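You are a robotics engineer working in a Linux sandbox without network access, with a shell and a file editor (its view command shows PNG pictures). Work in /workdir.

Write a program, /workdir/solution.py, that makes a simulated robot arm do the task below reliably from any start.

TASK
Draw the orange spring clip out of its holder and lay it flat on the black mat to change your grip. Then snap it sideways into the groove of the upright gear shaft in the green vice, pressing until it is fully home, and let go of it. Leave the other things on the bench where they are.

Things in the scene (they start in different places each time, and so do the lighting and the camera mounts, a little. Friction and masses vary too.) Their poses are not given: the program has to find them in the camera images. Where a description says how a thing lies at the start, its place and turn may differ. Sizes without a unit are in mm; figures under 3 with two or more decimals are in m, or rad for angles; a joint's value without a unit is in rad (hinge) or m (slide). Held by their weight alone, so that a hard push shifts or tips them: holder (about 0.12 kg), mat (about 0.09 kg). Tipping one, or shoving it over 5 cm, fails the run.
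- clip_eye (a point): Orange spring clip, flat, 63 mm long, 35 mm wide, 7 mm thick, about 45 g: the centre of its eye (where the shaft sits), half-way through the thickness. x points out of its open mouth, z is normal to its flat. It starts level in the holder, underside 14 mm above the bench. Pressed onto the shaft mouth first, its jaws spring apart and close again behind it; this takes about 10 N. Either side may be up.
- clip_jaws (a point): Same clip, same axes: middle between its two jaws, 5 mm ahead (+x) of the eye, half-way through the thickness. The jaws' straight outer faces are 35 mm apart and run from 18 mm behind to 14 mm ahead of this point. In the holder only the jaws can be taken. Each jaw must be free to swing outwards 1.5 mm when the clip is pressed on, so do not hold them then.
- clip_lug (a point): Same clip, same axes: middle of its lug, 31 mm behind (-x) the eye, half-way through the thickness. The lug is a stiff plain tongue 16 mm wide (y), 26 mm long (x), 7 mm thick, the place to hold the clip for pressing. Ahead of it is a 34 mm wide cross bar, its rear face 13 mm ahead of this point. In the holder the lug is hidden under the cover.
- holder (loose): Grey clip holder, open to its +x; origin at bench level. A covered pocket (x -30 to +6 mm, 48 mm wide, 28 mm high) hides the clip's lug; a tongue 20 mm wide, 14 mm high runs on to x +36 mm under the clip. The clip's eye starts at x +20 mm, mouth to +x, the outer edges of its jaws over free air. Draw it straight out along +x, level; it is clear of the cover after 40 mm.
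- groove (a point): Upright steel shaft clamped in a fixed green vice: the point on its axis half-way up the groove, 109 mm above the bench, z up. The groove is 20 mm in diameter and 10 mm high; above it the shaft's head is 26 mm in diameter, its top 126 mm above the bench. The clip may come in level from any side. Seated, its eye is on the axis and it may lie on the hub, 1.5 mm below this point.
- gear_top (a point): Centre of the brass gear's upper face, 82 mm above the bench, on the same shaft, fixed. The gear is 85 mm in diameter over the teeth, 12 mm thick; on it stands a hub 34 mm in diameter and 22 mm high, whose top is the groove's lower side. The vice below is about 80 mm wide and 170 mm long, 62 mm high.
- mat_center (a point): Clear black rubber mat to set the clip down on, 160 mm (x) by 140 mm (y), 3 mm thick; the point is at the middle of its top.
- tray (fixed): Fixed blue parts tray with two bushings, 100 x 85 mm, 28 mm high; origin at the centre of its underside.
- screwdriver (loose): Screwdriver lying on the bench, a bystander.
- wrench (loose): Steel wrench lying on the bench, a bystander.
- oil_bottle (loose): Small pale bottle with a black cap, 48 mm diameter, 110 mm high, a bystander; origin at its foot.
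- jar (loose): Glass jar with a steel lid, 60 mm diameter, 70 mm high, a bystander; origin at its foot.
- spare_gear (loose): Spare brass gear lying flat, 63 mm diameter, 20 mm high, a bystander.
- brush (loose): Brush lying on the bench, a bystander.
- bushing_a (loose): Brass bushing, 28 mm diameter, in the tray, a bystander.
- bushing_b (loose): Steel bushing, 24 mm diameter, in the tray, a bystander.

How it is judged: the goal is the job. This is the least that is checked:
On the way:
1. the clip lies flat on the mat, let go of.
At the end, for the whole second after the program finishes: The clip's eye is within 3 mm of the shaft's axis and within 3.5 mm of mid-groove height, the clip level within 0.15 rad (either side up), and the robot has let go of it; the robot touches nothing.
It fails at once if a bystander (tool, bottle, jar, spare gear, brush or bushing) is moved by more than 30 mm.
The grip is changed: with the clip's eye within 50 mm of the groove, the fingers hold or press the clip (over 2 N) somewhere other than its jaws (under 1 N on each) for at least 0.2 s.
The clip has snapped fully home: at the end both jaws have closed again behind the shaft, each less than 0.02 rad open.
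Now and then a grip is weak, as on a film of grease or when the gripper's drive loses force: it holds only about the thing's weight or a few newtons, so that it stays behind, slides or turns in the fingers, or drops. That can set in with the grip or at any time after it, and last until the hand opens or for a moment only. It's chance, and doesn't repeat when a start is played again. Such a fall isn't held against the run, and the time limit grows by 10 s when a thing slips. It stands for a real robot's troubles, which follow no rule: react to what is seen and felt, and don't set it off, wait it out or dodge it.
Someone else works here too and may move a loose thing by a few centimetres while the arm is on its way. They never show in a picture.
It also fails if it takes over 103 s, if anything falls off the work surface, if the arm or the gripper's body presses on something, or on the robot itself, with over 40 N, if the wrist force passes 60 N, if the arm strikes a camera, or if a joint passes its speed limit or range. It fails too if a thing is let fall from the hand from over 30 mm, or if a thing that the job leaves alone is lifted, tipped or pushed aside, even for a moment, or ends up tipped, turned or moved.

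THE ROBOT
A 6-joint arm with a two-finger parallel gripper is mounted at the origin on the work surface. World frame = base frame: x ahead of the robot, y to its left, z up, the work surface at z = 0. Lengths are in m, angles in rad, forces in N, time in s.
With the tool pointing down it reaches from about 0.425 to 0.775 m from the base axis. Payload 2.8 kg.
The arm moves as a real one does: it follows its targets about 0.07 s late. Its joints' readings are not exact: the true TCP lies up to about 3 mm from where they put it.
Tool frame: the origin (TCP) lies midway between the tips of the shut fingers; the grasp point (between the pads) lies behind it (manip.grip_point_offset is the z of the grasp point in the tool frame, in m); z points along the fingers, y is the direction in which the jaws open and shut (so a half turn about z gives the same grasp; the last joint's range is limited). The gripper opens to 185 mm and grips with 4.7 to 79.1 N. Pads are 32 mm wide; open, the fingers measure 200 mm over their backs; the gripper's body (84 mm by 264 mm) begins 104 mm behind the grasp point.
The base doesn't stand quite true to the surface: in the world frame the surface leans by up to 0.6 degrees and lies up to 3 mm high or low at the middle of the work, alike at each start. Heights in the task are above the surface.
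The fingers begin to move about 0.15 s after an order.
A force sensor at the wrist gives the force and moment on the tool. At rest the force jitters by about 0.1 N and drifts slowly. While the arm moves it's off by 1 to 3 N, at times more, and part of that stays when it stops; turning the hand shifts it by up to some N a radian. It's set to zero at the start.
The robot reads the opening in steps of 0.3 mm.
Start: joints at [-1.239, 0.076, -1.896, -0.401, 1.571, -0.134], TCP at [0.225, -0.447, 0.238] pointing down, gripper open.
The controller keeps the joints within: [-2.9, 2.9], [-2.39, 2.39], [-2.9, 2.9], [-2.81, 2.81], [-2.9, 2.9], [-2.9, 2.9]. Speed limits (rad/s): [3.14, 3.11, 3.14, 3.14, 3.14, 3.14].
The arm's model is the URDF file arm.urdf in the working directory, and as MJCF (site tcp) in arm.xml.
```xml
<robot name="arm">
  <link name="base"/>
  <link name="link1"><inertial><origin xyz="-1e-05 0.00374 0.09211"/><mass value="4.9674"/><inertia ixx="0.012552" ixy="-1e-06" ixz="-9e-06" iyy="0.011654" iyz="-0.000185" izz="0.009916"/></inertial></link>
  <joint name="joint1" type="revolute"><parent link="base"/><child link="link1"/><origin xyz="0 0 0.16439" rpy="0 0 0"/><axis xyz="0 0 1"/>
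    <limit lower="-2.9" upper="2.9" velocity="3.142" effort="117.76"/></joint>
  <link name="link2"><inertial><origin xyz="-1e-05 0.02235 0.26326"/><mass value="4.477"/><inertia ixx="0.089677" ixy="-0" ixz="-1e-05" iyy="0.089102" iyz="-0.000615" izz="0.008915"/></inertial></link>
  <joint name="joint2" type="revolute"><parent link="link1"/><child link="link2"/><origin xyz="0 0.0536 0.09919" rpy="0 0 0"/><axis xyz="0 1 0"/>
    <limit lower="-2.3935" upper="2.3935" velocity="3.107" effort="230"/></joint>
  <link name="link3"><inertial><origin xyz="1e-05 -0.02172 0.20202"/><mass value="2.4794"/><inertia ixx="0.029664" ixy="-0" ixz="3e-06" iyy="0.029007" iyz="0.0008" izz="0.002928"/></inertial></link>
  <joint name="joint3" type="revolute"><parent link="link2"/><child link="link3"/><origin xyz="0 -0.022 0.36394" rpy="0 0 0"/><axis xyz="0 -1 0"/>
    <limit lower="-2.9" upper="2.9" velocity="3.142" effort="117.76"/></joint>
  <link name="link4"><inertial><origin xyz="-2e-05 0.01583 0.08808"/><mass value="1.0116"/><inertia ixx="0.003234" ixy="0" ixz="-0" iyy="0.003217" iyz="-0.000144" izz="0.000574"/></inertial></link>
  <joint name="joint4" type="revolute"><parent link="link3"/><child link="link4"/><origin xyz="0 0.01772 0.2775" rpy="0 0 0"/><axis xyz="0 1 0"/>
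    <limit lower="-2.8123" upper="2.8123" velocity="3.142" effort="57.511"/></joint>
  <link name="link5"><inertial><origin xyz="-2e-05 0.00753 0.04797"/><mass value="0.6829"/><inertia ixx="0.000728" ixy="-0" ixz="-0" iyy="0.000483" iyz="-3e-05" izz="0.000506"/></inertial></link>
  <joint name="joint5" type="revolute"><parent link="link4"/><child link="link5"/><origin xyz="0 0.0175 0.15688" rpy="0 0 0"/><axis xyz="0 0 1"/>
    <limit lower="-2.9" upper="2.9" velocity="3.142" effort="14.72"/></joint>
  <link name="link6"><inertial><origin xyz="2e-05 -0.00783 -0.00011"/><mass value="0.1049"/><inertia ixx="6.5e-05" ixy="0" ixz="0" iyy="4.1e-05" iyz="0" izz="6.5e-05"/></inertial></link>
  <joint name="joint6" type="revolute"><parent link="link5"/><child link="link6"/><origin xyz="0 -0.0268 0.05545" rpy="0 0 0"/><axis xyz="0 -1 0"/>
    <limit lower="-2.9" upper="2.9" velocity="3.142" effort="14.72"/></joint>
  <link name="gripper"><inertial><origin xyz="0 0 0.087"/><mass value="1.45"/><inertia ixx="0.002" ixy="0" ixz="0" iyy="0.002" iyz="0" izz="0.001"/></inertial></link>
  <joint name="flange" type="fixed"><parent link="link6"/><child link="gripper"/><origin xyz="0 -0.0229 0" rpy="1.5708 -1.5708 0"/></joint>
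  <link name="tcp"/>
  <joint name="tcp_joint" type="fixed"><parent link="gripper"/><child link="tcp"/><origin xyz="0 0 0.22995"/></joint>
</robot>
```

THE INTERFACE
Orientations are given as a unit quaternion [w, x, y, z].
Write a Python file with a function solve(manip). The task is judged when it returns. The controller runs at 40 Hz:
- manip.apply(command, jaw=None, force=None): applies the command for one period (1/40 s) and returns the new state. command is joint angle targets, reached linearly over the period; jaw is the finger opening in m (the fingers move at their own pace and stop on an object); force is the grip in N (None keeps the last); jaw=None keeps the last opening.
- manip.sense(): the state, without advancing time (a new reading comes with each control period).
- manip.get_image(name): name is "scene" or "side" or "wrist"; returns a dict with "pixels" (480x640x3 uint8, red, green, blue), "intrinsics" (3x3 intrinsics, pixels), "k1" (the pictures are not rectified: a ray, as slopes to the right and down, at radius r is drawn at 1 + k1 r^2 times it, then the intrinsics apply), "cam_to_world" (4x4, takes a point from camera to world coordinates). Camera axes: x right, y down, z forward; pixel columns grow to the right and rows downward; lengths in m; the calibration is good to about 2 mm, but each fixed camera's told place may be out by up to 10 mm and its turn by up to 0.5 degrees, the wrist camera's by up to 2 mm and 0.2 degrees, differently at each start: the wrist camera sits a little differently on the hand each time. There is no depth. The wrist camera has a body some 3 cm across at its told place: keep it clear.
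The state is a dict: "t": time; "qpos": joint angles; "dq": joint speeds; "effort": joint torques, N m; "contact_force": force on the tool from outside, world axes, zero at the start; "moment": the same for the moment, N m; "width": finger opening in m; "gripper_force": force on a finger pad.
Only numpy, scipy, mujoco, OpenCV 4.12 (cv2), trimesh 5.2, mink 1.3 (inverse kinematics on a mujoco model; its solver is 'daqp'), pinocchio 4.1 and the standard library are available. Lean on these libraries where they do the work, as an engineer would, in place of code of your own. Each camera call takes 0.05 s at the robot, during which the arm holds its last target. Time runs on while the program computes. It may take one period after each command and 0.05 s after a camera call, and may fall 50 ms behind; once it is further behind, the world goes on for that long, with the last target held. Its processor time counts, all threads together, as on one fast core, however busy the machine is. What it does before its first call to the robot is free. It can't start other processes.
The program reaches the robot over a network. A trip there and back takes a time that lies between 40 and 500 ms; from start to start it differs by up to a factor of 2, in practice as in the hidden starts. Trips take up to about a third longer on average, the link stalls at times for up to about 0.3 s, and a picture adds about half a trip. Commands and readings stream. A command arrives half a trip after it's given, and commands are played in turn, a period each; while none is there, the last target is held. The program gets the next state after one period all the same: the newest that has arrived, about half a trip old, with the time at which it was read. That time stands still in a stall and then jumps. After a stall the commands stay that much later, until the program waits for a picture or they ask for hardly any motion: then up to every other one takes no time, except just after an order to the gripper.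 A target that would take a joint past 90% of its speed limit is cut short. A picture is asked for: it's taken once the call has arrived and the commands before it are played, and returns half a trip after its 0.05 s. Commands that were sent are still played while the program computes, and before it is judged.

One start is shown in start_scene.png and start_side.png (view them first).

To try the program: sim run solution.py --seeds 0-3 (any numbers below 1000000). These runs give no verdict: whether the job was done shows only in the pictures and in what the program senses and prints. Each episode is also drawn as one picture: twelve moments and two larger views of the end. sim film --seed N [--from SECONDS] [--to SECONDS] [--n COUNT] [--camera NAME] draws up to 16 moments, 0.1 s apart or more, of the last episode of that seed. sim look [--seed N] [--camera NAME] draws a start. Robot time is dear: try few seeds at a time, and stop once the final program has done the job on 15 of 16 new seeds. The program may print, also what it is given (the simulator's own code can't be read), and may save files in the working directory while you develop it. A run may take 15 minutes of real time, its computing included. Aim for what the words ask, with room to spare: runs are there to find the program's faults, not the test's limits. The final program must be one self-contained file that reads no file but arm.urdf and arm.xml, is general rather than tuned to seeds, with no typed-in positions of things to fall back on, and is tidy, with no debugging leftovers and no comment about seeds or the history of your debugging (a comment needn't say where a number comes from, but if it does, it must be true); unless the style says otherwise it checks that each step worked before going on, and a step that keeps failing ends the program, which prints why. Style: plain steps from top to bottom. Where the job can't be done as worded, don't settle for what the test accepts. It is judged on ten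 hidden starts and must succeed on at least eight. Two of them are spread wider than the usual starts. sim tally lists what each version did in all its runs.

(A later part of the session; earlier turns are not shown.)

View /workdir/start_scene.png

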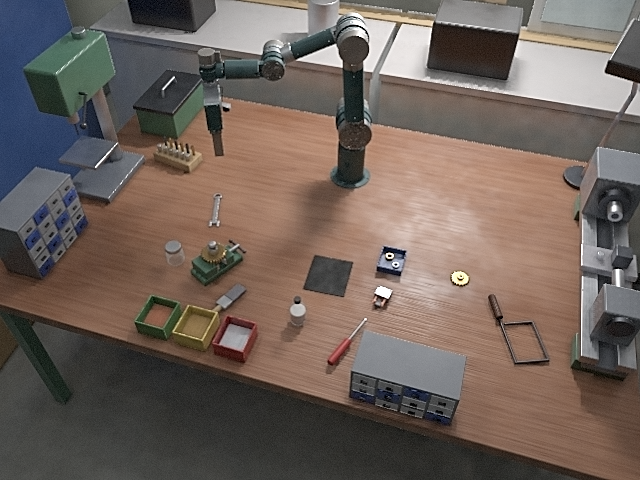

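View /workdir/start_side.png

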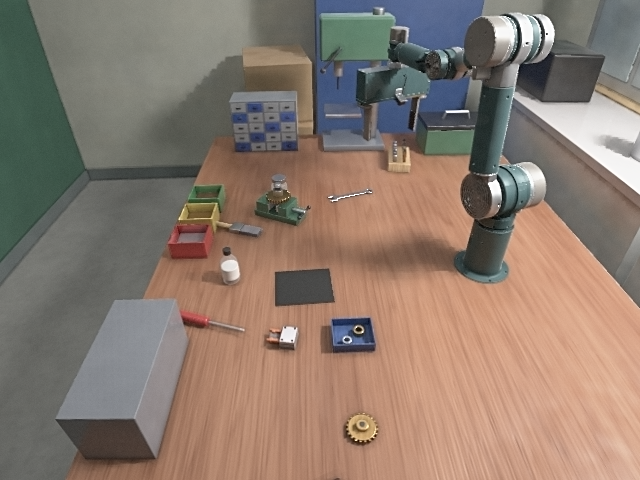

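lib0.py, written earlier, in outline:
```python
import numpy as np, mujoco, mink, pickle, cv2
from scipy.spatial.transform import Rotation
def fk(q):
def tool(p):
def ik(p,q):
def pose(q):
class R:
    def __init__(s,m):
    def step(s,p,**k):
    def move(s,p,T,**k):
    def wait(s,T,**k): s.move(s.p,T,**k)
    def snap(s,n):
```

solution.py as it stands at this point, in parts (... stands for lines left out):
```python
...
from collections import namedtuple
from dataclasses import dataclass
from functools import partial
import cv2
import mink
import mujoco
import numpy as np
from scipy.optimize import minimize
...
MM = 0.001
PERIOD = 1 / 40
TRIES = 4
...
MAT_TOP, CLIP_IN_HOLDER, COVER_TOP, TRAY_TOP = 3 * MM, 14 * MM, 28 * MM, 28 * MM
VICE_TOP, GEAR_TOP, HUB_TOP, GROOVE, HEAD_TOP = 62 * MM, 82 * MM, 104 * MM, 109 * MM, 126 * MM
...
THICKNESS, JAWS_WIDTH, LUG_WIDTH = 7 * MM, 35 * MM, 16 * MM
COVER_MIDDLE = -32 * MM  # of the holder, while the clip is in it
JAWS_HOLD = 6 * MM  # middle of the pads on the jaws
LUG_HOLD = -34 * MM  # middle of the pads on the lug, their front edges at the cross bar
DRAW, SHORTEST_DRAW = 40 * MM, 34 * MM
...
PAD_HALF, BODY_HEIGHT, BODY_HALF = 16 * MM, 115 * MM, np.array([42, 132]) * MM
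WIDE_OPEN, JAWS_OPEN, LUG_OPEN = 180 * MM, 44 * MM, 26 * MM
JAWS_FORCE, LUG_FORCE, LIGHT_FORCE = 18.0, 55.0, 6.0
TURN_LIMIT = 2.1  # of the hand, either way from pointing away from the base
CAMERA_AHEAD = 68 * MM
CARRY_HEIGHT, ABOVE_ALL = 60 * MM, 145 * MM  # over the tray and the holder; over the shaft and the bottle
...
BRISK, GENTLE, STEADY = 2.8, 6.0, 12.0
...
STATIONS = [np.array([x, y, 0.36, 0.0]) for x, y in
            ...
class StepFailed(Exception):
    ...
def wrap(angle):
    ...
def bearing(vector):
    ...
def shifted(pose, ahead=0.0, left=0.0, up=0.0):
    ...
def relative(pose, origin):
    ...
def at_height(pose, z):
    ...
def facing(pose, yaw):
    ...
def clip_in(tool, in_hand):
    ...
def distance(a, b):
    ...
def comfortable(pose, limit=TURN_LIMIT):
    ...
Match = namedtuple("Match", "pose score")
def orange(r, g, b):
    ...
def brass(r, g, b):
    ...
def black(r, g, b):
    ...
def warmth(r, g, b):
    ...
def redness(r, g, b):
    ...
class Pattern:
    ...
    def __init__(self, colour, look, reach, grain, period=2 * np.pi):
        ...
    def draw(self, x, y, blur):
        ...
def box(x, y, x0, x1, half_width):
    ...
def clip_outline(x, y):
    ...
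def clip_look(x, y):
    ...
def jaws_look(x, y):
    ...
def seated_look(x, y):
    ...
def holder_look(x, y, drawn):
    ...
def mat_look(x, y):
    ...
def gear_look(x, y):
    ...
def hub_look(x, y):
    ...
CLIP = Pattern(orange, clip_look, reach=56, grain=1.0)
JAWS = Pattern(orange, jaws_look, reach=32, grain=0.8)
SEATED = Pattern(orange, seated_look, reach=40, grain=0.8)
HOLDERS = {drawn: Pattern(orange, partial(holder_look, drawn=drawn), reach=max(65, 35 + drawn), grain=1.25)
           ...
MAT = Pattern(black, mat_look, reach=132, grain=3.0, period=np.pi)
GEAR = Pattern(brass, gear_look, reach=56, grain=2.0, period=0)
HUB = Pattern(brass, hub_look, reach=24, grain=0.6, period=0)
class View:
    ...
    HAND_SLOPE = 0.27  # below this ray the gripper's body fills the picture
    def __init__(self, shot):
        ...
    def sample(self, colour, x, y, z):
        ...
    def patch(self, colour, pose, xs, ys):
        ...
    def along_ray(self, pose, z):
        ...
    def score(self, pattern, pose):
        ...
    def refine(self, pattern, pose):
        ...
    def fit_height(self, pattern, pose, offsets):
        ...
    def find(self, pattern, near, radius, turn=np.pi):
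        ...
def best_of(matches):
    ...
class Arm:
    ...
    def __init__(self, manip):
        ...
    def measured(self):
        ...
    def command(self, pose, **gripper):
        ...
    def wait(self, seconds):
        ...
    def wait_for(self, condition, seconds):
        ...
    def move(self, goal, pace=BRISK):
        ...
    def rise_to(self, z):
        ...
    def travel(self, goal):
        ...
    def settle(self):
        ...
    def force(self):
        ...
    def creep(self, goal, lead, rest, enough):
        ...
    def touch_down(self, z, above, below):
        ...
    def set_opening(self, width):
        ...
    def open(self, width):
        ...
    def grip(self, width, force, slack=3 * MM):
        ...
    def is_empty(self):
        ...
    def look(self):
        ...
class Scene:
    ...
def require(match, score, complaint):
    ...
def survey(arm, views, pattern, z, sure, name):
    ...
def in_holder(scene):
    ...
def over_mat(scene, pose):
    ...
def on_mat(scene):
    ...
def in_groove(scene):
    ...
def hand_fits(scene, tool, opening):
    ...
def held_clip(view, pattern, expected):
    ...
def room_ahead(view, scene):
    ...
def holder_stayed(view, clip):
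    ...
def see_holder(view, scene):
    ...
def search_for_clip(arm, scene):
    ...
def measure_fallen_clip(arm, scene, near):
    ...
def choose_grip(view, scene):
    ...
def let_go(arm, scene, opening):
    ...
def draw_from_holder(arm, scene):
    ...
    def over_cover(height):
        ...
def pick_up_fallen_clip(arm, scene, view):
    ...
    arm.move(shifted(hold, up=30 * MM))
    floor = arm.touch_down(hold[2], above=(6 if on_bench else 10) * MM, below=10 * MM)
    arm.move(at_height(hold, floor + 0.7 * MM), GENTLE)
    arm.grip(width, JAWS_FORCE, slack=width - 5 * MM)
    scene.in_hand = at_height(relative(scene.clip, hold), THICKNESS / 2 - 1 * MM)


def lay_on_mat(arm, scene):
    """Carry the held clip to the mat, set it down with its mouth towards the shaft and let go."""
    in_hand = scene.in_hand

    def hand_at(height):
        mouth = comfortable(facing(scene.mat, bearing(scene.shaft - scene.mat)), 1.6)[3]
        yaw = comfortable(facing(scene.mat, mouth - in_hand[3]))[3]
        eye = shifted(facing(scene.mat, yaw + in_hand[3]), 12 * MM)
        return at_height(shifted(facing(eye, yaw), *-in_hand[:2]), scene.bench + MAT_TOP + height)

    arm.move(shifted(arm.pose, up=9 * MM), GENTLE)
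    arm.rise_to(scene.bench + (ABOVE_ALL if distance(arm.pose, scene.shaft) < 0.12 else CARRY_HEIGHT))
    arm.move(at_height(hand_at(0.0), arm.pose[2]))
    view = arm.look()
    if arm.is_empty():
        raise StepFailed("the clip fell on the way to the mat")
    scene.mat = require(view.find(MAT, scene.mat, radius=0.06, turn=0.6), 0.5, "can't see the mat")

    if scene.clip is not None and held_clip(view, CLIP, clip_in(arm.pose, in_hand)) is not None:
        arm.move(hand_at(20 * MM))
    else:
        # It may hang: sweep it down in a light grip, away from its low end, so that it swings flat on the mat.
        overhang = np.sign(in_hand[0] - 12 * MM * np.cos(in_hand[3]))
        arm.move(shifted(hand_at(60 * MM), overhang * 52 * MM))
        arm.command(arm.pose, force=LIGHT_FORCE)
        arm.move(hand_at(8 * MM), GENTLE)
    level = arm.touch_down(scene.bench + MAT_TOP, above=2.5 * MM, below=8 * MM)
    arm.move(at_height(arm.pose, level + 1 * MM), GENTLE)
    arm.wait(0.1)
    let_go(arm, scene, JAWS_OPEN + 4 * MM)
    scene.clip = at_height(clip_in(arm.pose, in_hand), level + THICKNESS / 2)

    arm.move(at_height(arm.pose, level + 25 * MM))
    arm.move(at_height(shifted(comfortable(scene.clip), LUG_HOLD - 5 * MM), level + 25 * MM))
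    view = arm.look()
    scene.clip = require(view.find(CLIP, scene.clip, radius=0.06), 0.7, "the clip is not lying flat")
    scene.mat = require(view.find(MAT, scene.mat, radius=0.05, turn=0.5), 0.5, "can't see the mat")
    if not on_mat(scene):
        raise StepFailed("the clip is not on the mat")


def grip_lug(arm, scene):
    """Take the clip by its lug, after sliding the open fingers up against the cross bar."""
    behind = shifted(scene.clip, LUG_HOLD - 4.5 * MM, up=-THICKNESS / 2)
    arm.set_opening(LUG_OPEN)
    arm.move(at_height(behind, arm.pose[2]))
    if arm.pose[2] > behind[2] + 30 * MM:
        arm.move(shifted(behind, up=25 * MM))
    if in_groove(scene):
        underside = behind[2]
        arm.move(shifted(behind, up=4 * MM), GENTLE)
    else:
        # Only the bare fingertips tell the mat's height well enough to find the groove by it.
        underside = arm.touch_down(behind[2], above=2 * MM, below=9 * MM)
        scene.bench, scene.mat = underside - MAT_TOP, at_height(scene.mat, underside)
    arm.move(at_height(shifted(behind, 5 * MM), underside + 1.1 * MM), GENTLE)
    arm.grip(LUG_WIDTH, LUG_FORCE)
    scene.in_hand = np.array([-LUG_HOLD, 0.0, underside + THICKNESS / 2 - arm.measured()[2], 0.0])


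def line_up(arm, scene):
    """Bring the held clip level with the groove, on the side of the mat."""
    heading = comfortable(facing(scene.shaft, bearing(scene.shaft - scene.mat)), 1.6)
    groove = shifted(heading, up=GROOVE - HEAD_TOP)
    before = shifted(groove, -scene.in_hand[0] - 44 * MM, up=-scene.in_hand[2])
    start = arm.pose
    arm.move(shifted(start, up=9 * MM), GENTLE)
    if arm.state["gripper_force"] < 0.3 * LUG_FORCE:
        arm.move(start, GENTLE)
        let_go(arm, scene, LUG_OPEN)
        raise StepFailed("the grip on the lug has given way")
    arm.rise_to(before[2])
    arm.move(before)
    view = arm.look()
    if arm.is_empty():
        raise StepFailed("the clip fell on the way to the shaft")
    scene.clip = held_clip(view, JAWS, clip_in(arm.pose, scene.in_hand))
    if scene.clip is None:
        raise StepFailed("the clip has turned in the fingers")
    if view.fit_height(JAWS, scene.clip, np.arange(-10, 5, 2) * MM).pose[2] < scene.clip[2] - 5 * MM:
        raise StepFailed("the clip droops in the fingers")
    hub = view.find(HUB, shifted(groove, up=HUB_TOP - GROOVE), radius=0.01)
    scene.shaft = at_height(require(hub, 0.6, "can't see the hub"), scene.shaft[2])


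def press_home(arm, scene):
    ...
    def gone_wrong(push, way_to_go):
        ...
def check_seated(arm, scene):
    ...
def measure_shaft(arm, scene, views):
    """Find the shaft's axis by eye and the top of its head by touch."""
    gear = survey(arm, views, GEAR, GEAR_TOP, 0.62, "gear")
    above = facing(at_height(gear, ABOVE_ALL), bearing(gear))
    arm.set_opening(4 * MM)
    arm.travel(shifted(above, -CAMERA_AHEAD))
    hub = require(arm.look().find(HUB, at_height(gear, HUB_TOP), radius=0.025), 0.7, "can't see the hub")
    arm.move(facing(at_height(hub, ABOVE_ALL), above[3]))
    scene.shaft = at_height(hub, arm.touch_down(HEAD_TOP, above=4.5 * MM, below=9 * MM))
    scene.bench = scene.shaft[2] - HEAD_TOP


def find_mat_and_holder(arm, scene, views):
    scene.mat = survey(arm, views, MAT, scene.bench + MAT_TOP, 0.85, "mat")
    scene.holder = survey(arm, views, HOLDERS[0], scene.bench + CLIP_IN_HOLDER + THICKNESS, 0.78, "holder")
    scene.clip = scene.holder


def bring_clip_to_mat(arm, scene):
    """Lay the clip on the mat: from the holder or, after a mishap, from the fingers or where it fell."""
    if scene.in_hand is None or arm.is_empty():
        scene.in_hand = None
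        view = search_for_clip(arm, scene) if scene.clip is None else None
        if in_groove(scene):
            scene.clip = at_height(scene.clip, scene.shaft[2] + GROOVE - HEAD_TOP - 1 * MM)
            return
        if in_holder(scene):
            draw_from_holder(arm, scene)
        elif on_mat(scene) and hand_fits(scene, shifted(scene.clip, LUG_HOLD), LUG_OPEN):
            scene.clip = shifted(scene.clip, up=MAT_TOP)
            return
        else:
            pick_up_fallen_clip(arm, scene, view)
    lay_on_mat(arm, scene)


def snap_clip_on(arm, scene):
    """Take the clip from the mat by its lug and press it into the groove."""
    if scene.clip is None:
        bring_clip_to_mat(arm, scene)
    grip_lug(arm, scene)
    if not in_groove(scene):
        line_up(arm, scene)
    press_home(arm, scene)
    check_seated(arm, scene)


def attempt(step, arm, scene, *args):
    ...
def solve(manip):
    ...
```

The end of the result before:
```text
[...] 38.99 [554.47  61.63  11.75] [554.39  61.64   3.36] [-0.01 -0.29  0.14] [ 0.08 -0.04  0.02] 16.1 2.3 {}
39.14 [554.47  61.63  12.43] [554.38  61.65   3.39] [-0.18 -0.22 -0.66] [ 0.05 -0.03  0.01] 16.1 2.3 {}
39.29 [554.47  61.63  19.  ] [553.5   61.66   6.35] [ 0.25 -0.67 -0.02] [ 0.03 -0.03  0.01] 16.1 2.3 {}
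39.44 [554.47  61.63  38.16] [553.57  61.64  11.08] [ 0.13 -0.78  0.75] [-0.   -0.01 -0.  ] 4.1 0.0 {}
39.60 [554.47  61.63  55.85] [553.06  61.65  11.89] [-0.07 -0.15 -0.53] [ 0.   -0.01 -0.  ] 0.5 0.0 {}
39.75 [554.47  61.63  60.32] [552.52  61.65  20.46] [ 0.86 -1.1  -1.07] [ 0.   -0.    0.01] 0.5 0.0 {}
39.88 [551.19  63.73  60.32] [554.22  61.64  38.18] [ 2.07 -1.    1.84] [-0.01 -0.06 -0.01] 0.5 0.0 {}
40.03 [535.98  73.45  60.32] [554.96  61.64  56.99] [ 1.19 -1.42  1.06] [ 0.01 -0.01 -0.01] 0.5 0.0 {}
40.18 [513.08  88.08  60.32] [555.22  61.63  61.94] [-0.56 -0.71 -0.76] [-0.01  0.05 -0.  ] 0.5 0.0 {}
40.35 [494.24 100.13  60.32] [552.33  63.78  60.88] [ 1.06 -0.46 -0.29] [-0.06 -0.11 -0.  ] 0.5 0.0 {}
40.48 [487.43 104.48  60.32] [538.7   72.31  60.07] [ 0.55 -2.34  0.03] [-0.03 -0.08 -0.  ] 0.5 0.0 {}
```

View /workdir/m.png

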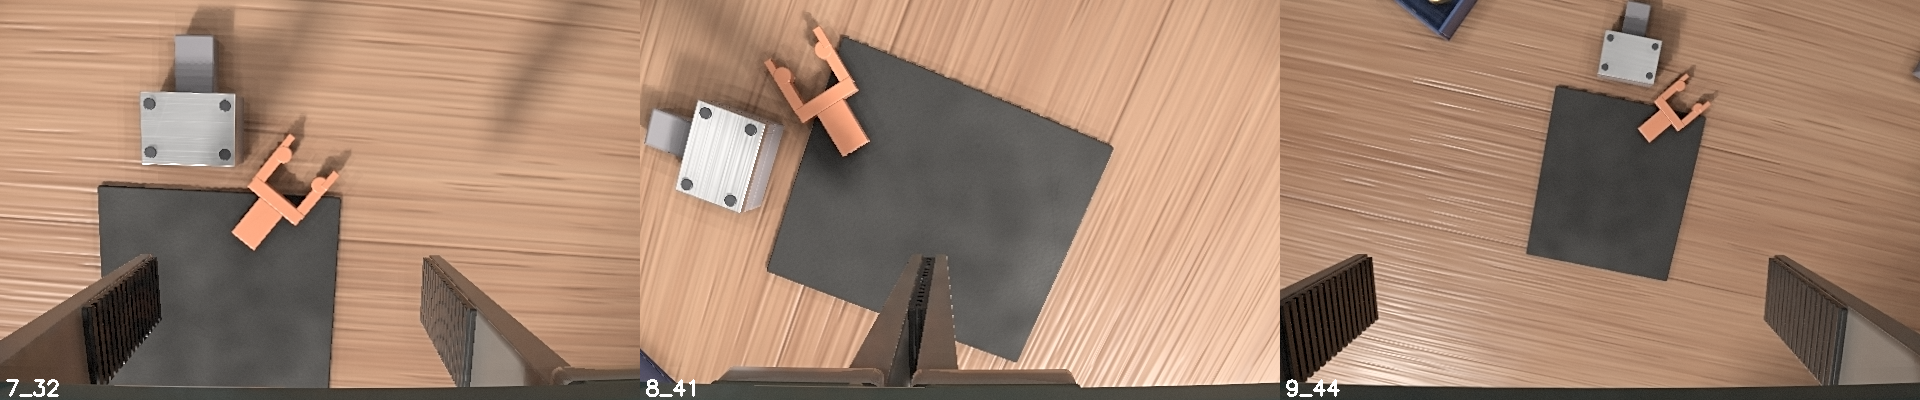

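```bash
cd /workdir; python - <<'E'
s=open('solution.py').read()
def rep(a,b):
    global s
    assert s.count(a)==1,a
    s=s.replace(a,b)
def between(a,b,new):
    global s
    i=s.index(a);j=s.index(b,i);s=s[:i]+new+s[j:]
rep("GEAR_TOP, 0.62,","GEAR_TOP, 0.55,")
rep("MAT_TOP, 0.85,","MAT_TOP, 0.82,")
rep('''
    arm.move(at_height(arm.pose, level + 25 * MM))
    arm.move(at_height(shifted(comfortable(scene.clip), LUG_HOLD - 5 * MM), level + 25 * MM))
''','''

def check_on_mat(arm, scene):
    """Rise from the clip just let go of and see how it lies."""
    z = scene.clip[2] + 22 * MM
    arm.move(at_height(arm.pose, z))
    arm.move(at_height(shifted(comfortable(scene.clip), LUG_HOLD - 5 * MM), z))
''')
rep("    lay_on_mat(arm, scene)\n","    lay_on_mat(arm, scene)\n    check_on_mat(arm, scene)\n")
between("    start = arm.pose\n    arm.move(shifted(start, up=9","    arm.rise_to(before[2])","")
rep('''def line_up(''','''def lift_by_lug(arm, scene):
    """Grip the lug and raise the clip a little; set it back and grip afresh if the grip gives way."""
    for _ in range(TRIES):
        grip_lug(arm, scene)
        start = arm.pose
        arm.move(shifted(start, up=9 * MM), GENTLE)
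        if arm.state["gripper_force"] > 0.3 * LUG_FORCE:
            return
        print(f"At {arm.state['t']:.0f} s: the grip on the lug has given way.")
        if not arm.is_empty():
            arm.move(shifted(start, up=3 * MM), GENTLE)
        let_go(arm, scene, JAWS_OPEN)
        check_on_mat(arm, scene)
    raise StepFailed("the grip on the lug keeps giving way")


def line_up(''')
rep('''    grip_lug(arm, scene)
    if not in_groove(scene):
        line_up''','''    if in_groove(scene):
        grip_lug(arm, scene)
    else:
        lift_by_lug(arm, scene)
        line_up''')
open('solution.py','w').write(s)
E
cat > t6.py <<'E'
from solution import *
import pickle,glob
from lib0 import pose
np.set_printoptions(precision=3,suppress=True)
for f in sorted(glob.glob('d/????.pkl')):
    im=pickle.load(open(f,'rb'))[0];o=[]
    for k in im:
        p=pose(im[k]['q'])
        if p[2]>.2:
            v=View(im[k]);m=best_of([v.find(CLIP,at_height(p,z),.22) for z in (.007,.069,.104)]);o.append(f"{'S' if p[2]<.3 else ''}{m.score:.2f}")
    print(f,*o)
E
python t6.py; cat solution.py
```

```text
d/0779.pkl 0.44 0.44 0.39
d/0978.pkl 0.45 0.43
d/14be.pkl 0.49 0.43
d/2b47.pkl 0.44 0.48 0.41
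d/3dc2.pkl 0.44 0.44 0.39
d/3ddd.pkl 0.45 S0.93
d/48e6.pkl 0.46 S0.68
d/5378.pkl 0.47 S0.84 S0.94
d/5a6e.pkl 0.48 0.41
d/61bb.pkl 0.47 0.44 S0.94
d/671b.pkl 0.47 0.42 S0.74
d/6f3d.pkl 0.53 0.46 S0.83
d/8436.pkl 0.44 0.40
d/8c85.pkl 0.44 0.40
d/8f13.pkl 0.50 0.41 S0.90 S0.92
d/92ae.pkl 0.44 0.48 0.41
d/9d74.pkl 0.50 0.41 S0.90
d/9fdd.pkl 0.46 S0.62
d/b2d4.pkl 0.47 0.40 S0.92
d/c48b.pkl 0.46 0.40
d/c4bb.pkl 0.53 0.46 S0.86 S0.85 S0.85
d/d5ce.pkl 0.47 0.49
d/df1b.pkl 0.50 S0.93
d/e88e.pkl 0.45 S0.84 S0.84
d/f493.pkl 0.47 0.42 S0.93
d/f916.pkl 0.51 0.48
"""Draw the spring clip from its holder, regrip it on the mat and snap it onto the shaft.

Things are found with the wrist camera by matching flat patterns, and heights by touch.
A pose is (x, y, z, yaw) in metres and radians; the tool always points straight down.
"""
from collections import namedtuple
from dataclasses import dataclass
from functools import partial

import cv2
import mink
import mujoco
import numpy as np
from scipy.optimize import minimize

cv2.setNumThreads(1)

MM = 0.001
PERIOD = 1 / 40
TRIES = 4

# Heights above the bench, from the task.
MAT_TOP, CLIP_IN_HOLDER, COVER_TOP, TRAY_TOP = 3 * MM, 14 * MM, 28 * MM, 28 * MM
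VICE_TOP, GEAR_TOP, HUB_TOP, GROOVE, HEAD_TOP = 62 * MM, 82 * MM, 104 * MM, 109 * MM, 126 * MM

# The clip; places on it are measured ahead of its eye.
THICKNESS, JAWS_WIDTH, LUG_WIDTH = 7 * MM, 35 * MM, 16 * MM
COVER_MIDDLE = -32 * MM  # of the holder, while the clip is in it
JAWS_HOLD = 6 * MM  # middle of the pads on the jaws
LUG_HOLD = -34 * MM  # middle of the pads on the lug, their front edges at the cross bar
DRAW, SHORTEST_DRAW = 40 * MM, 34 * MM

# The hand.
PAD_HALF, BODY_HEIGHT, BODY_HALF = 16 * MM, 115 * MM, np.array([42, 132]) * MM
WIDE_OPEN, JAWS_OPEN, LUG_OPEN = 180 * MM, 44 * MM, 26 * MM
JAWS_FORCE, LUG_FORCE, LIGHT_FORCE = 18.0, 55.0, 6.0
TURN_LIMIT = 2.1  # of the hand, either way from pointing away from the base
CAMERA_AHEAD = 68 * MM
CARRY_HEIGHT, ABOVE_ALL = 60 * MM, 145 * MM  # over the tray and the holder; over the shaft and the bottle

# A move takes its pace times the root of its length. Joint friction bends brisk moves by millimetres.
BRISK, GENTLE, STEADY = 2.8, 6.0, 12.0

# Where the hand goes to look over the work area, until the thing it looks for is in sight.
STATIONS = [np.array([x, y, 0.36, 0.0]) for x, y in
            [(0.56, -0.20), (0.56, 0.16), (0.50, 0.36), (0.64, -0.02), (0.48, -0.02), (0.52, -0.40)]]


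class StepFailed(Exception):
    """A step did not have the effect it should have had."""


# ---------------------------------------------------------------- poses

def wrap(angle):
    return (angle + np.pi) % (2 * np.pi) - np.pi


def bearing(vector):
    return np.arctan2(vector[1], vector[0])


def shifted(pose, ahead=0.0, left=0.0, up=0.0):
    """The pose moved along its own axes."""
    c, s = np.cos(pose[3]), np.sin(pose[3])
    return pose + np.array([c * ahead - s * left, s * ahead + c * left, up, 0.0])


def relative(pose, origin):
    """The pose as seen from origin: ahead, left, up, turn."""
    c, s = np.cos(origin[3]), np.sin(origin[3])
    x, y, z, turn = pose - origin
    return np.array([c * x + s * y, c * y - s * x, z, wrap(turn)])


def at_height(pose, z):
    return np.array([pose[0], pose[1], z, pose[3]])


def facing(pose, yaw):
    return np.array([*pose[:3], yaw])


def clip_in(tool, in_hand):
    """The pose of a clip that is at in_hand relative to the tool."""
    return facing(shifted(tool, *in_hand[:3]), tool[3] + in_hand[3])


def distance(a, b):
    """Seen from above."""
    return np.hypot(*(a - b)[:2])


def comfortable(pose, limit=TURN_LIMIT):
    """The pose with its yaw held to what the wrist does easily there."""
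    return facing(pose, bearing(pose) + np.clip(wrap(pose[3] - bearing(pose)), -limit, limit))


# ---------------------------------------------------------------- vision

Match = namedtuple("Match", "pose score")


def orange(r, g, b):
    return np.clip(np.minimum(r - g, 3.5 * (g - b)), 0, 90)


def brass(r, g, b):
    return np.clip((np.minimum(r, g) - b) / (r + g + 20), 0, 0.15)


def black(r, g, b):
    top = np.maximum(np.maximum(r, g), b)
    return -np.clip(top - np.minimum(np.minimum(r, g), b) + 0.25 * top, 0, 80)


def warmth(r, g, b):
    """Positive for the wood and the clip, near zero for grey things, negative for the blue tray."""
    return (r - b) / (r + b + 20)


def redness(r, g, b):
    """Positive for the wood in light and shade, near or below zero for the vice, the tray and steel."""
    return (r - g) / (r + g + 20)


class Pattern:
    """What a flat thing looks like from above in one colour measure.

    look(x, y) gives the expected value at a point in mm from the thing's origin, NaN where
    it doesn't matter. reach bounds the pattern, grain is the detail that is compared, and
    period is the turn after which it looks the same (0 for a round thing).
    """

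    def __init__(self, colour, look, reach, grain, period=2 * np.pi):
        self.colour, self.look, self.reach, self.grain, self.period = colour, look, reach, grain, period
        x, y = np.meshgrid(*[np.arange(-reach, reach + grain / 2, grain)] * 2)
        values = self.draw(x, y, grain)
        used = np.isfinite(values)
        self.x, self.y, self.values = x[used] * MM, y[used] * MM, values[used]
        self.cell = 2 * grain
        x, y = np.meshgrid(*[np.arange(-(reach // self.cell), reach // self.cell + 1) * self.cell] * 2)
        self.stamps = []
        for yaw in np.arange(0, period, np.pi / 18) if period else [0.0]:
            c, s = np.cos(yaw), np.sin(yaw)
            stamp = self.draw(c * x + s * y, c * y - s * x, self.cell)
            self.stamps.append((yaw, np.nan_to_num(stamp - np.nanmean(stamp)).astype(np.float32)))

    def draw(self, x, y, blur):
        steps = np.linspace(-0.5, 0.5, 5) * blur
        return np.mean([self.look(x + i, y + j) for i in steps for j in steps], axis=0)


def box(x, y, x0, x1, half_width):
    return (x >= x0) & (x <= x1) & (abs(y) <= half_width)


def clip_outline(x, y):
    jaws = box(x, abs(y) - 15, -13, 19, 2.5) | (np.hypot(x - 8, abs(y) - 13) <= 4.5)
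    return jaws | box(x, y, -18, -10.3, 17) | box(x, y, -44, -18, 8)


def clip_look(x, y):
    return np.where(box(x, y, -50, 25, 23), clip_outline(x, y), np.nan)


def jaws_look(x, y):
    return np.where(box(x, y, -13, 24, 22), clip_outline(x, y), np.nan)


def seated_look(x, y):
    return np.where(box(x, y, -32, 24, 22) & (np.hypot(x, y) > 17), clip_outline(x, y), np.nan)


def holder_look(x, y, drawn):
    cover, tongue = box(x, y, -50, -14, 24), box(x, y, -14, 16, 10)
    value = np.select([cover, clip_outline(x - drawn, y), tongue], [0.0, 1.0, 0.0], 0.55)
    return np.where(box(x, y, -57, 26 + drawn, 30), value, np.nan)


def mat_look(x, y):
    return np.where(box(x, y, -98, 98, 88), box(x, y, -80, 80, 70), np.nan)


def gear_look(x, y):
    r = np.hypot(x, y)
    return np.where((r > 24) & (r < 56), r < 40, np.nan)


def hub_look(x, y):
    r = np.hypot(x, y)
    return np.where((r > 10) & (r < 23), r > 16.7, np.nan)


CLIP = Pattern(orange, clip_look, reach=56, grain=1.0)
JAWS = Pattern(orange, jaws_look, reach=32, grain=0.8)
SEATED = Pattern(orange, seated_look, reach=40, grain=0.8)
HOLDERS = {drawn: Pattern(orange, partial(holder_look, drawn=drawn), reach=max(65, 35 + drawn), grain=1.25)
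           for drawn in range(0, 61, 5)}  # by how many mm the clip is drawn out
MAT = Pattern(black, mat_look, reach=132, grain=3.0, period=np.pi)
GEAR = Pattern(brass, gear_look, reach=56, grain=2.0, period=0)
HUB = Pattern(brass, hub_look, reach=24, grain=0.6, period=0)


class View:
    """One picture from the wrist camera."""

    HAND_SLOPE = 0.27  # below this ray the gripper's body fills the picture

    def __init__(self, shot):
        self.channels = cv2.split(shot["pixels"].astype(np.float32))
        self.intrinsics, self.k1 = np.asarray(shot["intrinsics"]), shot["k1"]
        self.rotation, self.origin = shot["cam_to_world"][:3, :3], shot["cam_to_world"][:3, 3]
        self.planes = {}

    def sample(self, colour, x, y, z):
        """The colour measure at world points (2-D arrays), NaN where they are out of sight."""
        if colour not in self.planes:
            self.planes[colour] = cv2.GaussianBlur(colour(*self.channels).astype(np.float32), (0, 0), 0.8)
        rays = (np.stack([x, y, np.broadcast_to(z, x.shape)], axis=-1) - self.origin) @ self.rotation
        slopes = rays[..., :2] / rays[..., 2:]
        radius2 = (slopes ** 2).sum(axis=-1, keepdims=True)
        pixels = slopes * (1 + self.k1 * radius2) * self.intrinsics.diagonal()[:2] + self.intrinsics[:2, 2]
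        values = cv2.remap(self.planes[colour], pixels.astype(np.float32), None, cv2.INTER_LINEAR,
                           borderMode=cv2.BORDER_CONSTANT, borderValue=np.nan)
        values[(slopes[..., 1] > self.HAND_SLOPE) | (radius2[..., 0] > 1.2)] = np.nan
        return values

    def patch(self, colour, pose, xs, ys):
        """The colour measure on a grid of points given in the frame of pose."""
        x, y = np.meshgrid(xs, ys)
        c, s = np.cos(pose[3]), np.sin(pose[3])
        return self.sample(colour, pose[0] + c * x - s * y, pose[1] + s * x + c * y, pose[2])

    def along_ray(self, pose, z):
        """What is seen at pose, if it really lies at height z."""
        scale = (z - self.origin[2]) / (pose[2] - self.origin[2])
        return np.array([*(self.origin + scale * (pose[:3] - self.origin)), pose[3]])

    def score(self, pattern, pose):
        """Correlation between the picture and the pattern laid at pose."""
        c, s = np.cos(pose[3]), np.sin(pose[3])
        x, y = pose[0] + c * pattern.x - s * pattern.y, pose[1] + s * pattern.x + c * pattern.y
        seen = self.sample(pattern.colour, x[None], y[None], pose[2])[0]
        visible = np.isfinite(seen)
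        if visible.mean() < 0.6:
            return 0.0
        a, b = seen[visible] - seen[visible].mean(), pattern.values[visible] - pattern.values[visible].mean()
        return a @ b / (np.linalg.norm(a) * np.linalg.norm(b) + 1e-9)

    def refine(self, pattern, pose):
        """The best match close to pose, at the same height."""
        size = pattern.grain * MM
        axes = np.array([[size, 0, 0, 0], [0, size, 0, 0], [0, 0, 0, 0.04]])[:3 if pattern.period else 2]
        start = np.zeros(len(axes))
        best = minimize(lambda step: -self.score(pattern, pose + step @ axes), start, method="Nelder-Mead",
                        options={"initial_simplex": np.vstack([start, np.eye(len(axes))]),
                                 "xatol": 0.05, "fatol": 1e-3, "maxfev": 120})
        return Match(pose + best.x @ axes, -best.fun)

    def fit_height(self, pattern, pose, offsets):
        """The best match among heights offset from that of pose, told by the pattern's apparent size."""
        return best_of([self.refine(pattern, self.along_ray(pose, pose[2] + dz)) for dz in offsets])

    def find(self, pattern, near, radius, turn=np.pi):
        """The best match at the height of near, within radius and turn of it."""
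        cell = pattern.cell * MM
        count = int(radius / cell) + len(pattern.stamps[0][1]) // 2
        offsets = np.arange(-count, count + 1) * cell
        plane = self.sample(pattern.colour, *np.meshgrid(near[0] + offsets, near[1] + offsets), near[2])
        if np.isnan(plane).all():
            return Match(near, 0.0)
        plane = np.nan_to_num(plane - np.nanmedian(plane))
        guesses = []
        for yaw, stamp in pattern.stamps:
            if abs(wrap(yaw - near[3])) <= turn:
                _, peak, _, (i, j) = cv2.minMaxLoc(cv2.matchTemplate(plane, stamp, cv2.TM_CCORR))
                middle = len(stamp) // 2
                pose = np.array([near[0] + offsets[i + middle], near[1] + offsets[j + middle], near[2], yaw])
                guesses.append(Match(pose, self.score(pattern, pose)))
        return self.refine(pattern, best_of(guesses).pose)


def best_of(matches):
    return max(matches, key=lambda match: match.score)


# ---------------------------------------------------------------- the arm

class Arm:
    """Straight-line motion, guarded motion, the gripper and the wrist camera."""

    def __init__(self, manip):
        model = mujoco.MjModel.from_xml_path("arm.xml")
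        self.target, self.reading = mink.Configuration(model), mink.Configuration(model)
        self.task = mink.FrameTask("tcp", "site", position_cost=1.0, orientation_cost=0.3)
        self.manip = manip
        self.state = manip.sense()
        self.target.update(self.state["qpos"])
        self.pose = self.measured()

    def measured(self):
        """The tool's pose according to the latest joint readings."""
        self.reading.update(self.state["qpos"])
        tool = self.reading.get_transform_frame_to_world("tcp", "site").as_matrix()
        return np.array([*tool[:3, 3], bearing(tool[:, 0])])

    def command(self, pose, **gripper):
        c, s = np.cos(pose[3]), np.sin(pose[3])
        self.task.set_target(mink.SE3.from_matrix(np.array(
            [[c, s, 0, pose[0]], [s, -c, 0, pose[1]], [0, 0, -1, pose[2]], [0, 0, 0, 1]])))
        for _ in range(2):
            self.target.integrate_inplace(mink.solve_ik(self.target, [self.task], 1.0, "daqp", 1e-6), 1.0)
        if np.linalg.norm(self.task.compute_error(self.target)) > 2 * MM:
            raise StepFailed("the place is out of the arm's reach")
        self.pose = pose
        self.state = self.manip.apply(self.target.q, **gripper)

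    def wait(self, seconds):
        for _ in range(round(seconds / PERIOD)):
            self.command(self.pose)

    def wait_for(self, condition, seconds):
        for _ in range(round(seconds / PERIOD)):
            if condition():
                return True
            self.command(self.pose)
        return False

    def move(self, goal, pace=BRISK):
        """Smooth straight move; the hand turns the way round that its joint allows."""
        outward = bearing(goal)
        start, way = self.pose, facing(goal, outward + wrap(goal[3] - outward)) - self.pose
        length = np.linalg.norm(way[:3])
        seconds = max(0.25, pace * np.sqrt(length), (abs(way[3]) + 2 * length) / 1.25)
        count = int(np.ceil(seconds / PERIOD))
        for u in np.arange(1, count + 1) / count:
            self.command(start + way * u ** 3 * (10 - 15 * u + 6 * u * u))

    def rise_to(self, z):
        if self.pose[2] < z:
            self.move(at_height(self.pose, z))

    def travel(self, goal):
        """Go to goal over the top of everything on the bench."""
        self.rise_to(ABOVE_ALL)
        self.move(at_height(goal, max(goal[2], ABOVE_ALL)))
        if goal[2] < ABOVE_ALL:
            self.move(goal)

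    def settle(self):
        """Wait until the readings, which come late, show the arm at rest on its target."""
< truncated lines 379-549 >
...herever it has come to rest. Returns the last view of it."""
    arm.rise_to(ABOVE_ALL)
    arm.set_opening(WIDE_OPEN)
    for place in (arm.pose, scene.mat, scene.shaft, scene.holder):
        arm.travel(shifted(facing(at_height(place, 0.24), bearing(place)), ahead=-15 * MM))
        view = arm.look()
        if distance(place, scene.holder) < 0.15 and see_holder(view, scene):
            return view
        heights = scene.bench + np.array([0.0, VICE_TOP, GEAR_TOP + 15 * MM]) + THICKNESS
        match = best_of([view.find(CLIP, at_height(place, z), radius=0.22) for z in heights])
        if match.score > 0.55:
            return measure_fallen_clip(arm, scene, match.pose)
    raise StepFailed("can't find the clip")


def measure_fallen_clip(arm, scene, near):
    """Get the clip's pose and height from close by. Returns the view."""
    z = max(near[2] + 55 * MM, scene.shaft[2] + 12 * MM if distance(near, scene.shaft) < 0.2 else 0.0)
    arm.set_opening(120 * MM)
    arm.travel(at_height(shifted(facing(near, bearing(near)), -45 * MM), z))
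    view = arm.look()
    if distance(near, scene.holder) < 0.1 and see_holder(view, scene):
        return view
    mat = view.find(MAT, scene.mat, radius=0.05, turn=0.5)
    if mat.score > 0.7:
        scene.mat = mat.pose
    pose = view.find(CLIP, near, radius=0.04, turn=0.5).pose
    pose = require(view.fit_height(CLIP, pose, np.arange(-35, 41, 5) * MM), 0.55, "can't see the fallen clip")
    floor = pose[2] - THICKNESS
    scene.clip = view.along_ray(pose, (floor if floor > scene.bench + 25 * MM else scene.bench) + THICKNESS / 2)
    return view


def choose_grip(view, scene):
    """A pose for the fingers about the fallen clip, and the clip's width between them.

    A square grip on the jaws is best; beside the vice it may have to be on the lug, or askew.
    """
    solid = CLIP.values > 0.5
    along, across = np.arange(-19, 20, 2) * MM, np.arange(3, 19, 2) * MM
    grips = []
    for ahead in (0.0, LUG_HOLD - 4 * MM):
        for turn in np.arange(-12, 12) * np.pi / 12:
            c, s, x, y = np.cos(turn), np.sin(turn), CLIP.x[solid] - ahead, CLIP.y[solid]
            sides = (c * y - s * x)[abs(c * x + s * y) < PAD_HALF + 2 * MM]
            width = np.ptp(sides) + 1 * MM
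            hold = shifted(shifted(scene.clip, ahead) + [0, 0, 0, turn], 0.0, sides.min() + width / 2, -THICKNESS / 2)
            if abs(s) > 0.9 or not hand_fits(scene, hold, width + 12 * MM):
                continue
            clutter = 0.0
            for side in (1, -1):
                if hold[2] < scene.bench + 25 * MM and not over_mat(scene, shifted(hold, 0.0, side * width)):
                    floor = view.patch(redness, hold, along, side * (width / 2 + across))
                    clutter = max(clutter, np.mean(floor < 0.035))
            grips.append((8 * clutter + abs(s) + 0.1 * (ahead != 0) + 0.05 * (c < 0), clutter, hold, width))
    grips = [grip for grip in grips if grip[1] < 0.3]
    if not grips:
        raise StepFailed("the clip lies where the hand has no room to take it")
    return min(grips, key=lambda grip: grip[0])[2:]


# ---------------------------------------------------------------- single moves

def let_go(arm, scene, opening):
    arm.open(opening)
    scene.in_hand = None


def draw_from_holder(arm, scene):
    """Take the clip by its jaws and draw it straight out."""
    def over_cover(height):
        return at_height(shifted(scene.holder, COVER_MIDDLE), scene.bench + COVER_TOP + height)

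    # Feel the cover's height, then look again from just above it.
    arm.set_opening(JAWS_OPEN)
    arm.travel(over_cover(25 * MM))
    if not see_holder(arm.look(), scene):
        raise StepFailed("can't see the clip in the holder")
    arm.set_opening(20 * MM)
    arm.move(over_cover(20 * MM))
    scene.bench = arm.touch_down(scene.bench + COVER_TOP, above=4.5 * MM, below=6 * MM) - COVER_TOP
    arm.set_opening(JAWS_OPEN)
    arm.move(over_cover(8 * MM))
    view = arm.look()
    scene.holder = at_height(scene.holder, scene.bench + CLIP_IN_HOLDER + THICKNESS)
    if not see_holder(view, scene) or distance(over_cover(0.0), arm.pose) > 12 * MM:
        raise StepFailed("the holder has been moved")

    # Where the tray is in the way the draw is cut short, and if that won't do the holder is eased back first.
    drawn = max(0.0, relative(scene.clip, scene.holder)[0] - 2 * MM)
    room = room_ahead(view, scene) - 2 * MM
    draw = np.clip(room + drawn, SHORTEST_DRAW, DRAW) - drawn
    if draw - room > 20 * MM:
        raise StepFailed("the tray leaves no room to draw the clip")

    hold = at_height(shifted(scene.clip, JAWS_HOLD), scene.bench + CLIP_IN_HOLDER - 0.8 * MM)
    arm.move(at_height(hold, arm.pose[2]))
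    arm.move(hold, GENTLE)
    arm.grip(JAWS_WIDTH, JAWS_FORCE)
    in_hand = relative(scene.clip, hold)
    if draw > room:
        arm.move(shifted(hold, room - draw - drawn - 2 * MM), STEADY)
    arm.move(shifted(hold, min(draw, room), up=0.4 * MM), STEADY)

    view = arm.look()
    clip = held_clip(view, CLIP, clip_in(arm.pose, in_hand))
    if clip is None or arm.is_empty() or not holder_stayed(view, clip):
        arm.open(JAWS_OPEN)
        raise StepFailed("the clip did not come clear of the holder")
    scene.in_hand = in_hand


def pick_up_fallen_clip(arm, scene, view):
    hold, width = choose_grip(view, scene)
    on_bench = hold[2] < scene.bench + 25 * MM
    arm.set_opening(width + 12 * MM)
    arm.move(at_height(hold, arm.pose[2]))
    arm.move(shifted(hold, up=30 * MM))
    floor = arm.touch_down(hold[2], above=(6 if on_bench else 10) * MM, below=10 * MM)
    arm.move(at_height(hold, floor + 0.7 * MM), GENTLE)
    arm.grip(width, JAWS_FORCE, slack=width - 5 * MM)
    scene.in_hand = at_height(relative(scene.clip, hold), THICKNESS / 2 - 1 * MM)


def lay_on_mat(arm, scene):
    """Carry the held clip to the mat, set it down with its mouth towards the shaft and let go."""
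    in_hand = scene.in_hand

    def hand_at(height):
        mouth = comfortable(facing(scene.mat, bearing(scene.shaft - scene.mat)), 1.6)[3]
        yaw = comfortable(facing(scene.mat, mouth - in_hand[3]))[3]
        eye = shifted(facing(scene.mat, yaw + in_hand[3]), 12 * MM)
        return at_height(shifted(facing(eye, yaw), *-in_hand[:2]), scene.bench + MAT_TOP + height)

    arm.move(shifted(arm.pose, up=9 * MM), GENTLE)
    arm.rise_to(scene.bench + (ABOVE_ALL if distance(arm.pose, scene.shaft) < 0.12 else CARRY_HEIGHT))
    arm.move(at_height(hand_at(0.0), arm.pose[2]))
    view = arm.look()
    if arm.is_empty():
        raise StepFailed("the clip fell on the way to the mat")
    scene.mat = require(view.find(MAT, scene.mat, radius=0.06, turn=0.6), 0.5, "can't see the mat")

    if scene.clip is not None and held_clip(view, CLIP, clip_in(arm.pose, in_hand)) is not None:
        arm.move(hand_at(20 * MM))
    else:
        # It may hang: sweep it down in a light grip, away from its low end, so that it swings flat on the mat.
        overhang = np.sign(in_hand[0] - 12 * MM * np.cos(in_hand[3]))
        arm.move(shifted(hand_at(60 * MM), overhang * 52 * MM))
        arm.command(arm.pose, force=LIGHT_FORCE)
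        arm.move(hand_at(8 * MM), GENTLE)
    level = arm.touch_down(scene.bench + MAT_TOP, above=2.5 * MM, below=8 * MM)
    arm.move(at_height(arm.pose, level + 1 * MM), GENTLE)
    arm.wait(0.1)
    let_go(arm, scene, JAWS_OPEN + 4 * MM)
    scene.clip = at_height(clip_in(arm.pose, in_hand), level + THICKNESS / 2)


def check_on_mat(arm, scene):
    """Rise from the clip just let go of and see how it lies."""
    z = scene.clip[2] + 22 * MM
    arm.move(at_height(arm.pose, z))
    arm.move(at_height(shifted(comfortable(scene.clip), LUG_HOLD - 5 * MM), z))
    view = arm.look()
    scene.clip = require(view.find(CLIP, scene.clip, radius=0.06), 0.7, "the clip is not lying flat")
    scene.mat = require(view.find(MAT, scene.mat, radius=0.05, turn=0.5), 0.5, "can't see the mat")
    if not on_mat(scene):
        raise StepFailed("the clip is not on the mat")


def grip_lug(arm, scene):
    """Take the clip by its lug, after sliding the open fingers up against the cross bar."""
    behind = shifted(scene.clip, LUG_HOLD - 4.5 * MM, up=-THICKNESS / 2)
    arm.set_opening(LUG_OPEN)
    arm.move(at_height(behind, arm.pose[2]))
    if arm.pose[2] > behind[2] + 30 * MM:
        arm.move(shifted(behind, up=25 * MM))
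    if in_groove(scene):
        underside = behind[2]
        arm.move(shifted(behind, up=4 * MM), GENTLE)
    else:
        # Only the bare fingertips tell the mat's height well enough to find the groove by it.
        underside = arm.touch_down(behind[2], above=2 * MM, below=9 * MM)
        scene.bench, scene.mat = underside - MAT_TOP, at_height(scene.mat, underside)
    arm.move(at_height(shifted(behind, 5 * MM), underside + 1.1 * MM), GENTLE)
    arm.grip(LUG_WIDTH, LUG_FORCE)
    scene.in_hand = np.array([-LUG_HOLD, 0.0, underside + THICKNESS / 2 - arm.measured()[2], 0.0])


def lift_by_lug(arm, scene):
    """Grip the lug and raise the clip a little; set it back and grip afresh if the grip gives way."""
    for _ in range(TRIES):
        grip_lug(arm, scene)
        start = arm.pose
        arm.move(shifted(start, up=9 * MM), GENTLE)
        if arm.state["gripper_force"] > 0.3 * LUG_FORCE:
            return
        print(f"At {arm.state['t']:.0f} s: the grip on the lug has given way.")
        if not arm.is_empty():
            arm.move(shifted(start, up=3 * MM), GENTLE)
        let_go(arm, scene, JAWS_OPEN)
        check_on_mat(arm, scene)
    raise StepFailed("the grip on the lug keeps giving way")


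def line_up(arm, scene):
    """Bring the held clip level with the groove, on the side of the mat."""
    heading = comfortable(facing(scene.shaft, bearing(scene.shaft - scene.mat)), 1.6)
    groove = shifted(heading, up=GROOVE - HEAD_TOP)
    before = shifted(groove, -scene.in_hand[0] - 44 * MM, up=-scene.in_hand[2])
    arm.rise_to(before[2])
    arm.move(before)
    view = arm.look()
    if arm.is_empty():
        raise StepFailed("the clip fell on the way to the shaft")
    scene.clip = held_clip(view, JAWS, clip_in(arm.pose, scene.in_hand))
    if scene.clip is None:
        raise StepFailed("the clip has turned in the fingers")
    if view.fit_height(JAWS, scene.clip, np.arange(-10, 5, 2) * MM).pose[2] < scene.clip[2] - 5 * MM:
        raise StepFailed("the clip droops in the fingers")
    hub = view.find(HUB, shifted(groove, up=HUB_TOP - GROOVE), radius=0.01)
    scene.shaft = at_height(require(hub, 0.6, "can't see the hub"), scene.shaft[2])


def press_home(arm, scene):
    """Press the clip on until the shaft is felt at the back of its eye, then let go."""
    home = arm.pose + [*(scene.shaft - scene.clip)[:2], 0, 0]
    if distance(home, arm.pose) > 34 * MM:
        arm.move(shifted(home, -33 * MM), GENTLE)
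    rest = arm.force()

    def gone_wrong(push, way_to_go):
        # Until the jaws meet the groove there should be no force at all.
        return arm.is_empty() or push > (6 if way_to_go > 16 * MM else 18)

    stop = arm.creep(shifted(home, -1.5 * MM), 3.5 * MM, rest, gone_wrong)
    if stop is not None and distance(home, stop) > 4 * MM:
        arm.command(stop)
        arm.move(shifted(home, -44 * MM), GENTLE)
        raise StepFailed("the clip did not enter the groove")
    if stop is None:
        stop = arm.creep(shifted(home, 3 * MM), 1.5 * MM, rest, lambda push, _: push > 7)
    if stop is not None:
        arm.move(shifted(stop, -0.5 * MM))

    let_go(arm, scene, LUG_OPEN + 4 * MM)
    arm.move(shifted(arm.pose, -8 * MM))
    arm.move(shifted(home, -LUG_HOLD - CAMERA_AHEAD, up=35 * MM))


def check_seated(arm, scene):
    groove = facing(shifted(scene.shaft, up=GROOVE - HEAD_TOP), arm.pose[3])
    clip = require(arm.look().find(SEATED, groove, radius=0.02, turn=0.5), 0.6, "the clip is not on the shaft")
    gap = distance(clip, groove)
    if gap > 2 * MM:
        raise StepFailed(f"the clip's eye is {gap / MM:.1f} mm from the shaft's axis")
    print(f"The clip is seated, its eye {gap / MM:.1f} mm from the shaft's axis.")


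# ---------------------------------------------------------------- the job

def measure_shaft(arm, scene, views):
    """Find the shaft's axis by eye and the top of its head by touch."""
    gear = survey(arm, views, GEAR, GEAR_TOP, 0.55, "gear")
    above = facing(at_height(gear, ABOVE_ALL), bearing(gear))
    arm.set_opening(4 * MM)
    arm.travel(shifted(above, -CAMERA_AHEAD))
    hub = require(arm.look().find(HUB, at_height(gear, HUB_TOP), radius=0.025), 0.7, "can't see the hub")
    arm.move(facing(at_height(hub, ABOVE_ALL), above[3]))
    scene.shaft = at_height(hub, arm.touch_down(HEAD_TOP, above=4.5 * MM, below=9 * MM))
    scene.bench = scene.shaft[2] - HEAD_TOP


def find_mat_and_holder(arm, scene, views):
    scene.mat = survey(arm, views, MAT, scene.bench + MAT_TOP, 0.82, "mat")
    scene.holder = survey(arm, views, HOLDERS[0], scene.bench + CLIP_IN_HOLDER + THICKNESS, 0.78, "holder")
    scene.clip = scene.holder


def bring_clip_to_mat(arm, scene):
    """Lay the clip on the mat: from the holder or, after a mishap, from the fingers or where it fell."""
    if scene.in_hand is None or arm.is_empty():
        scene.in_hand = None
        view = search_for_clip(arm, scene) if scene.clip is None else None
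        if in_groove(scene):
            scene.clip = at_height(scene.clip, scene.shaft[2] + GROOVE - HEAD_TOP - 1 * MM)
            return
        if in_holder(scene):
            draw_from_holder(arm, scene)
        elif on_mat(scene) and hand_fits(scene, shifted(scene.clip, LUG_HOLD), LUG_OPEN):
            scene.clip = shifted(scene.clip, up=MAT_TOP)
            return
        else:
            pick_up_fallen_clip(arm, scene, view)
    lay_on_mat(arm, scene)
    check_on_mat(arm, scene)


def snap_clip_on(arm, scene):
    """Take the clip from the mat by its lug and press it into the groove."""
    if scene.clip is None:
        bring_clip_to_mat(arm, scene)
    if in_groove(scene):
        grip_lug(arm, scene)
    else:
        lift_by_lug(arm, scene)
        line_up(arm, scene)
    press_home(arm, scene)
    check_seated(arm, scene)


def attempt(step, arm, scene, *args):
    """Run a step; if it fails, run it again without trusting where the clip was."""
    for _ in range(TRIES):
        try:
            return step(arm, scene, *args)
        except StepFailed as trouble:
            print(f"At {arm.state['t']:.0f} s, in {step.__name__}: {trouble}.")
            scene.clip = None
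    raise StepFailed(f"{step.__name__} failed {TRIES} times")


def solve(manip):
    arm, scene, views = Arm(manip), Scene(), []
    try:
        attempt(measure_shaft, arm, scene, views)
        attempt(find_mat_and_holder, arm, scene, views)
        attempt(bring_clip_to_mat, arm, scene)
        attempt(snap_clip_on, arm, scene)
    except StepFailed as trouble:
        print(f"Giving up: {trouble}.")
```

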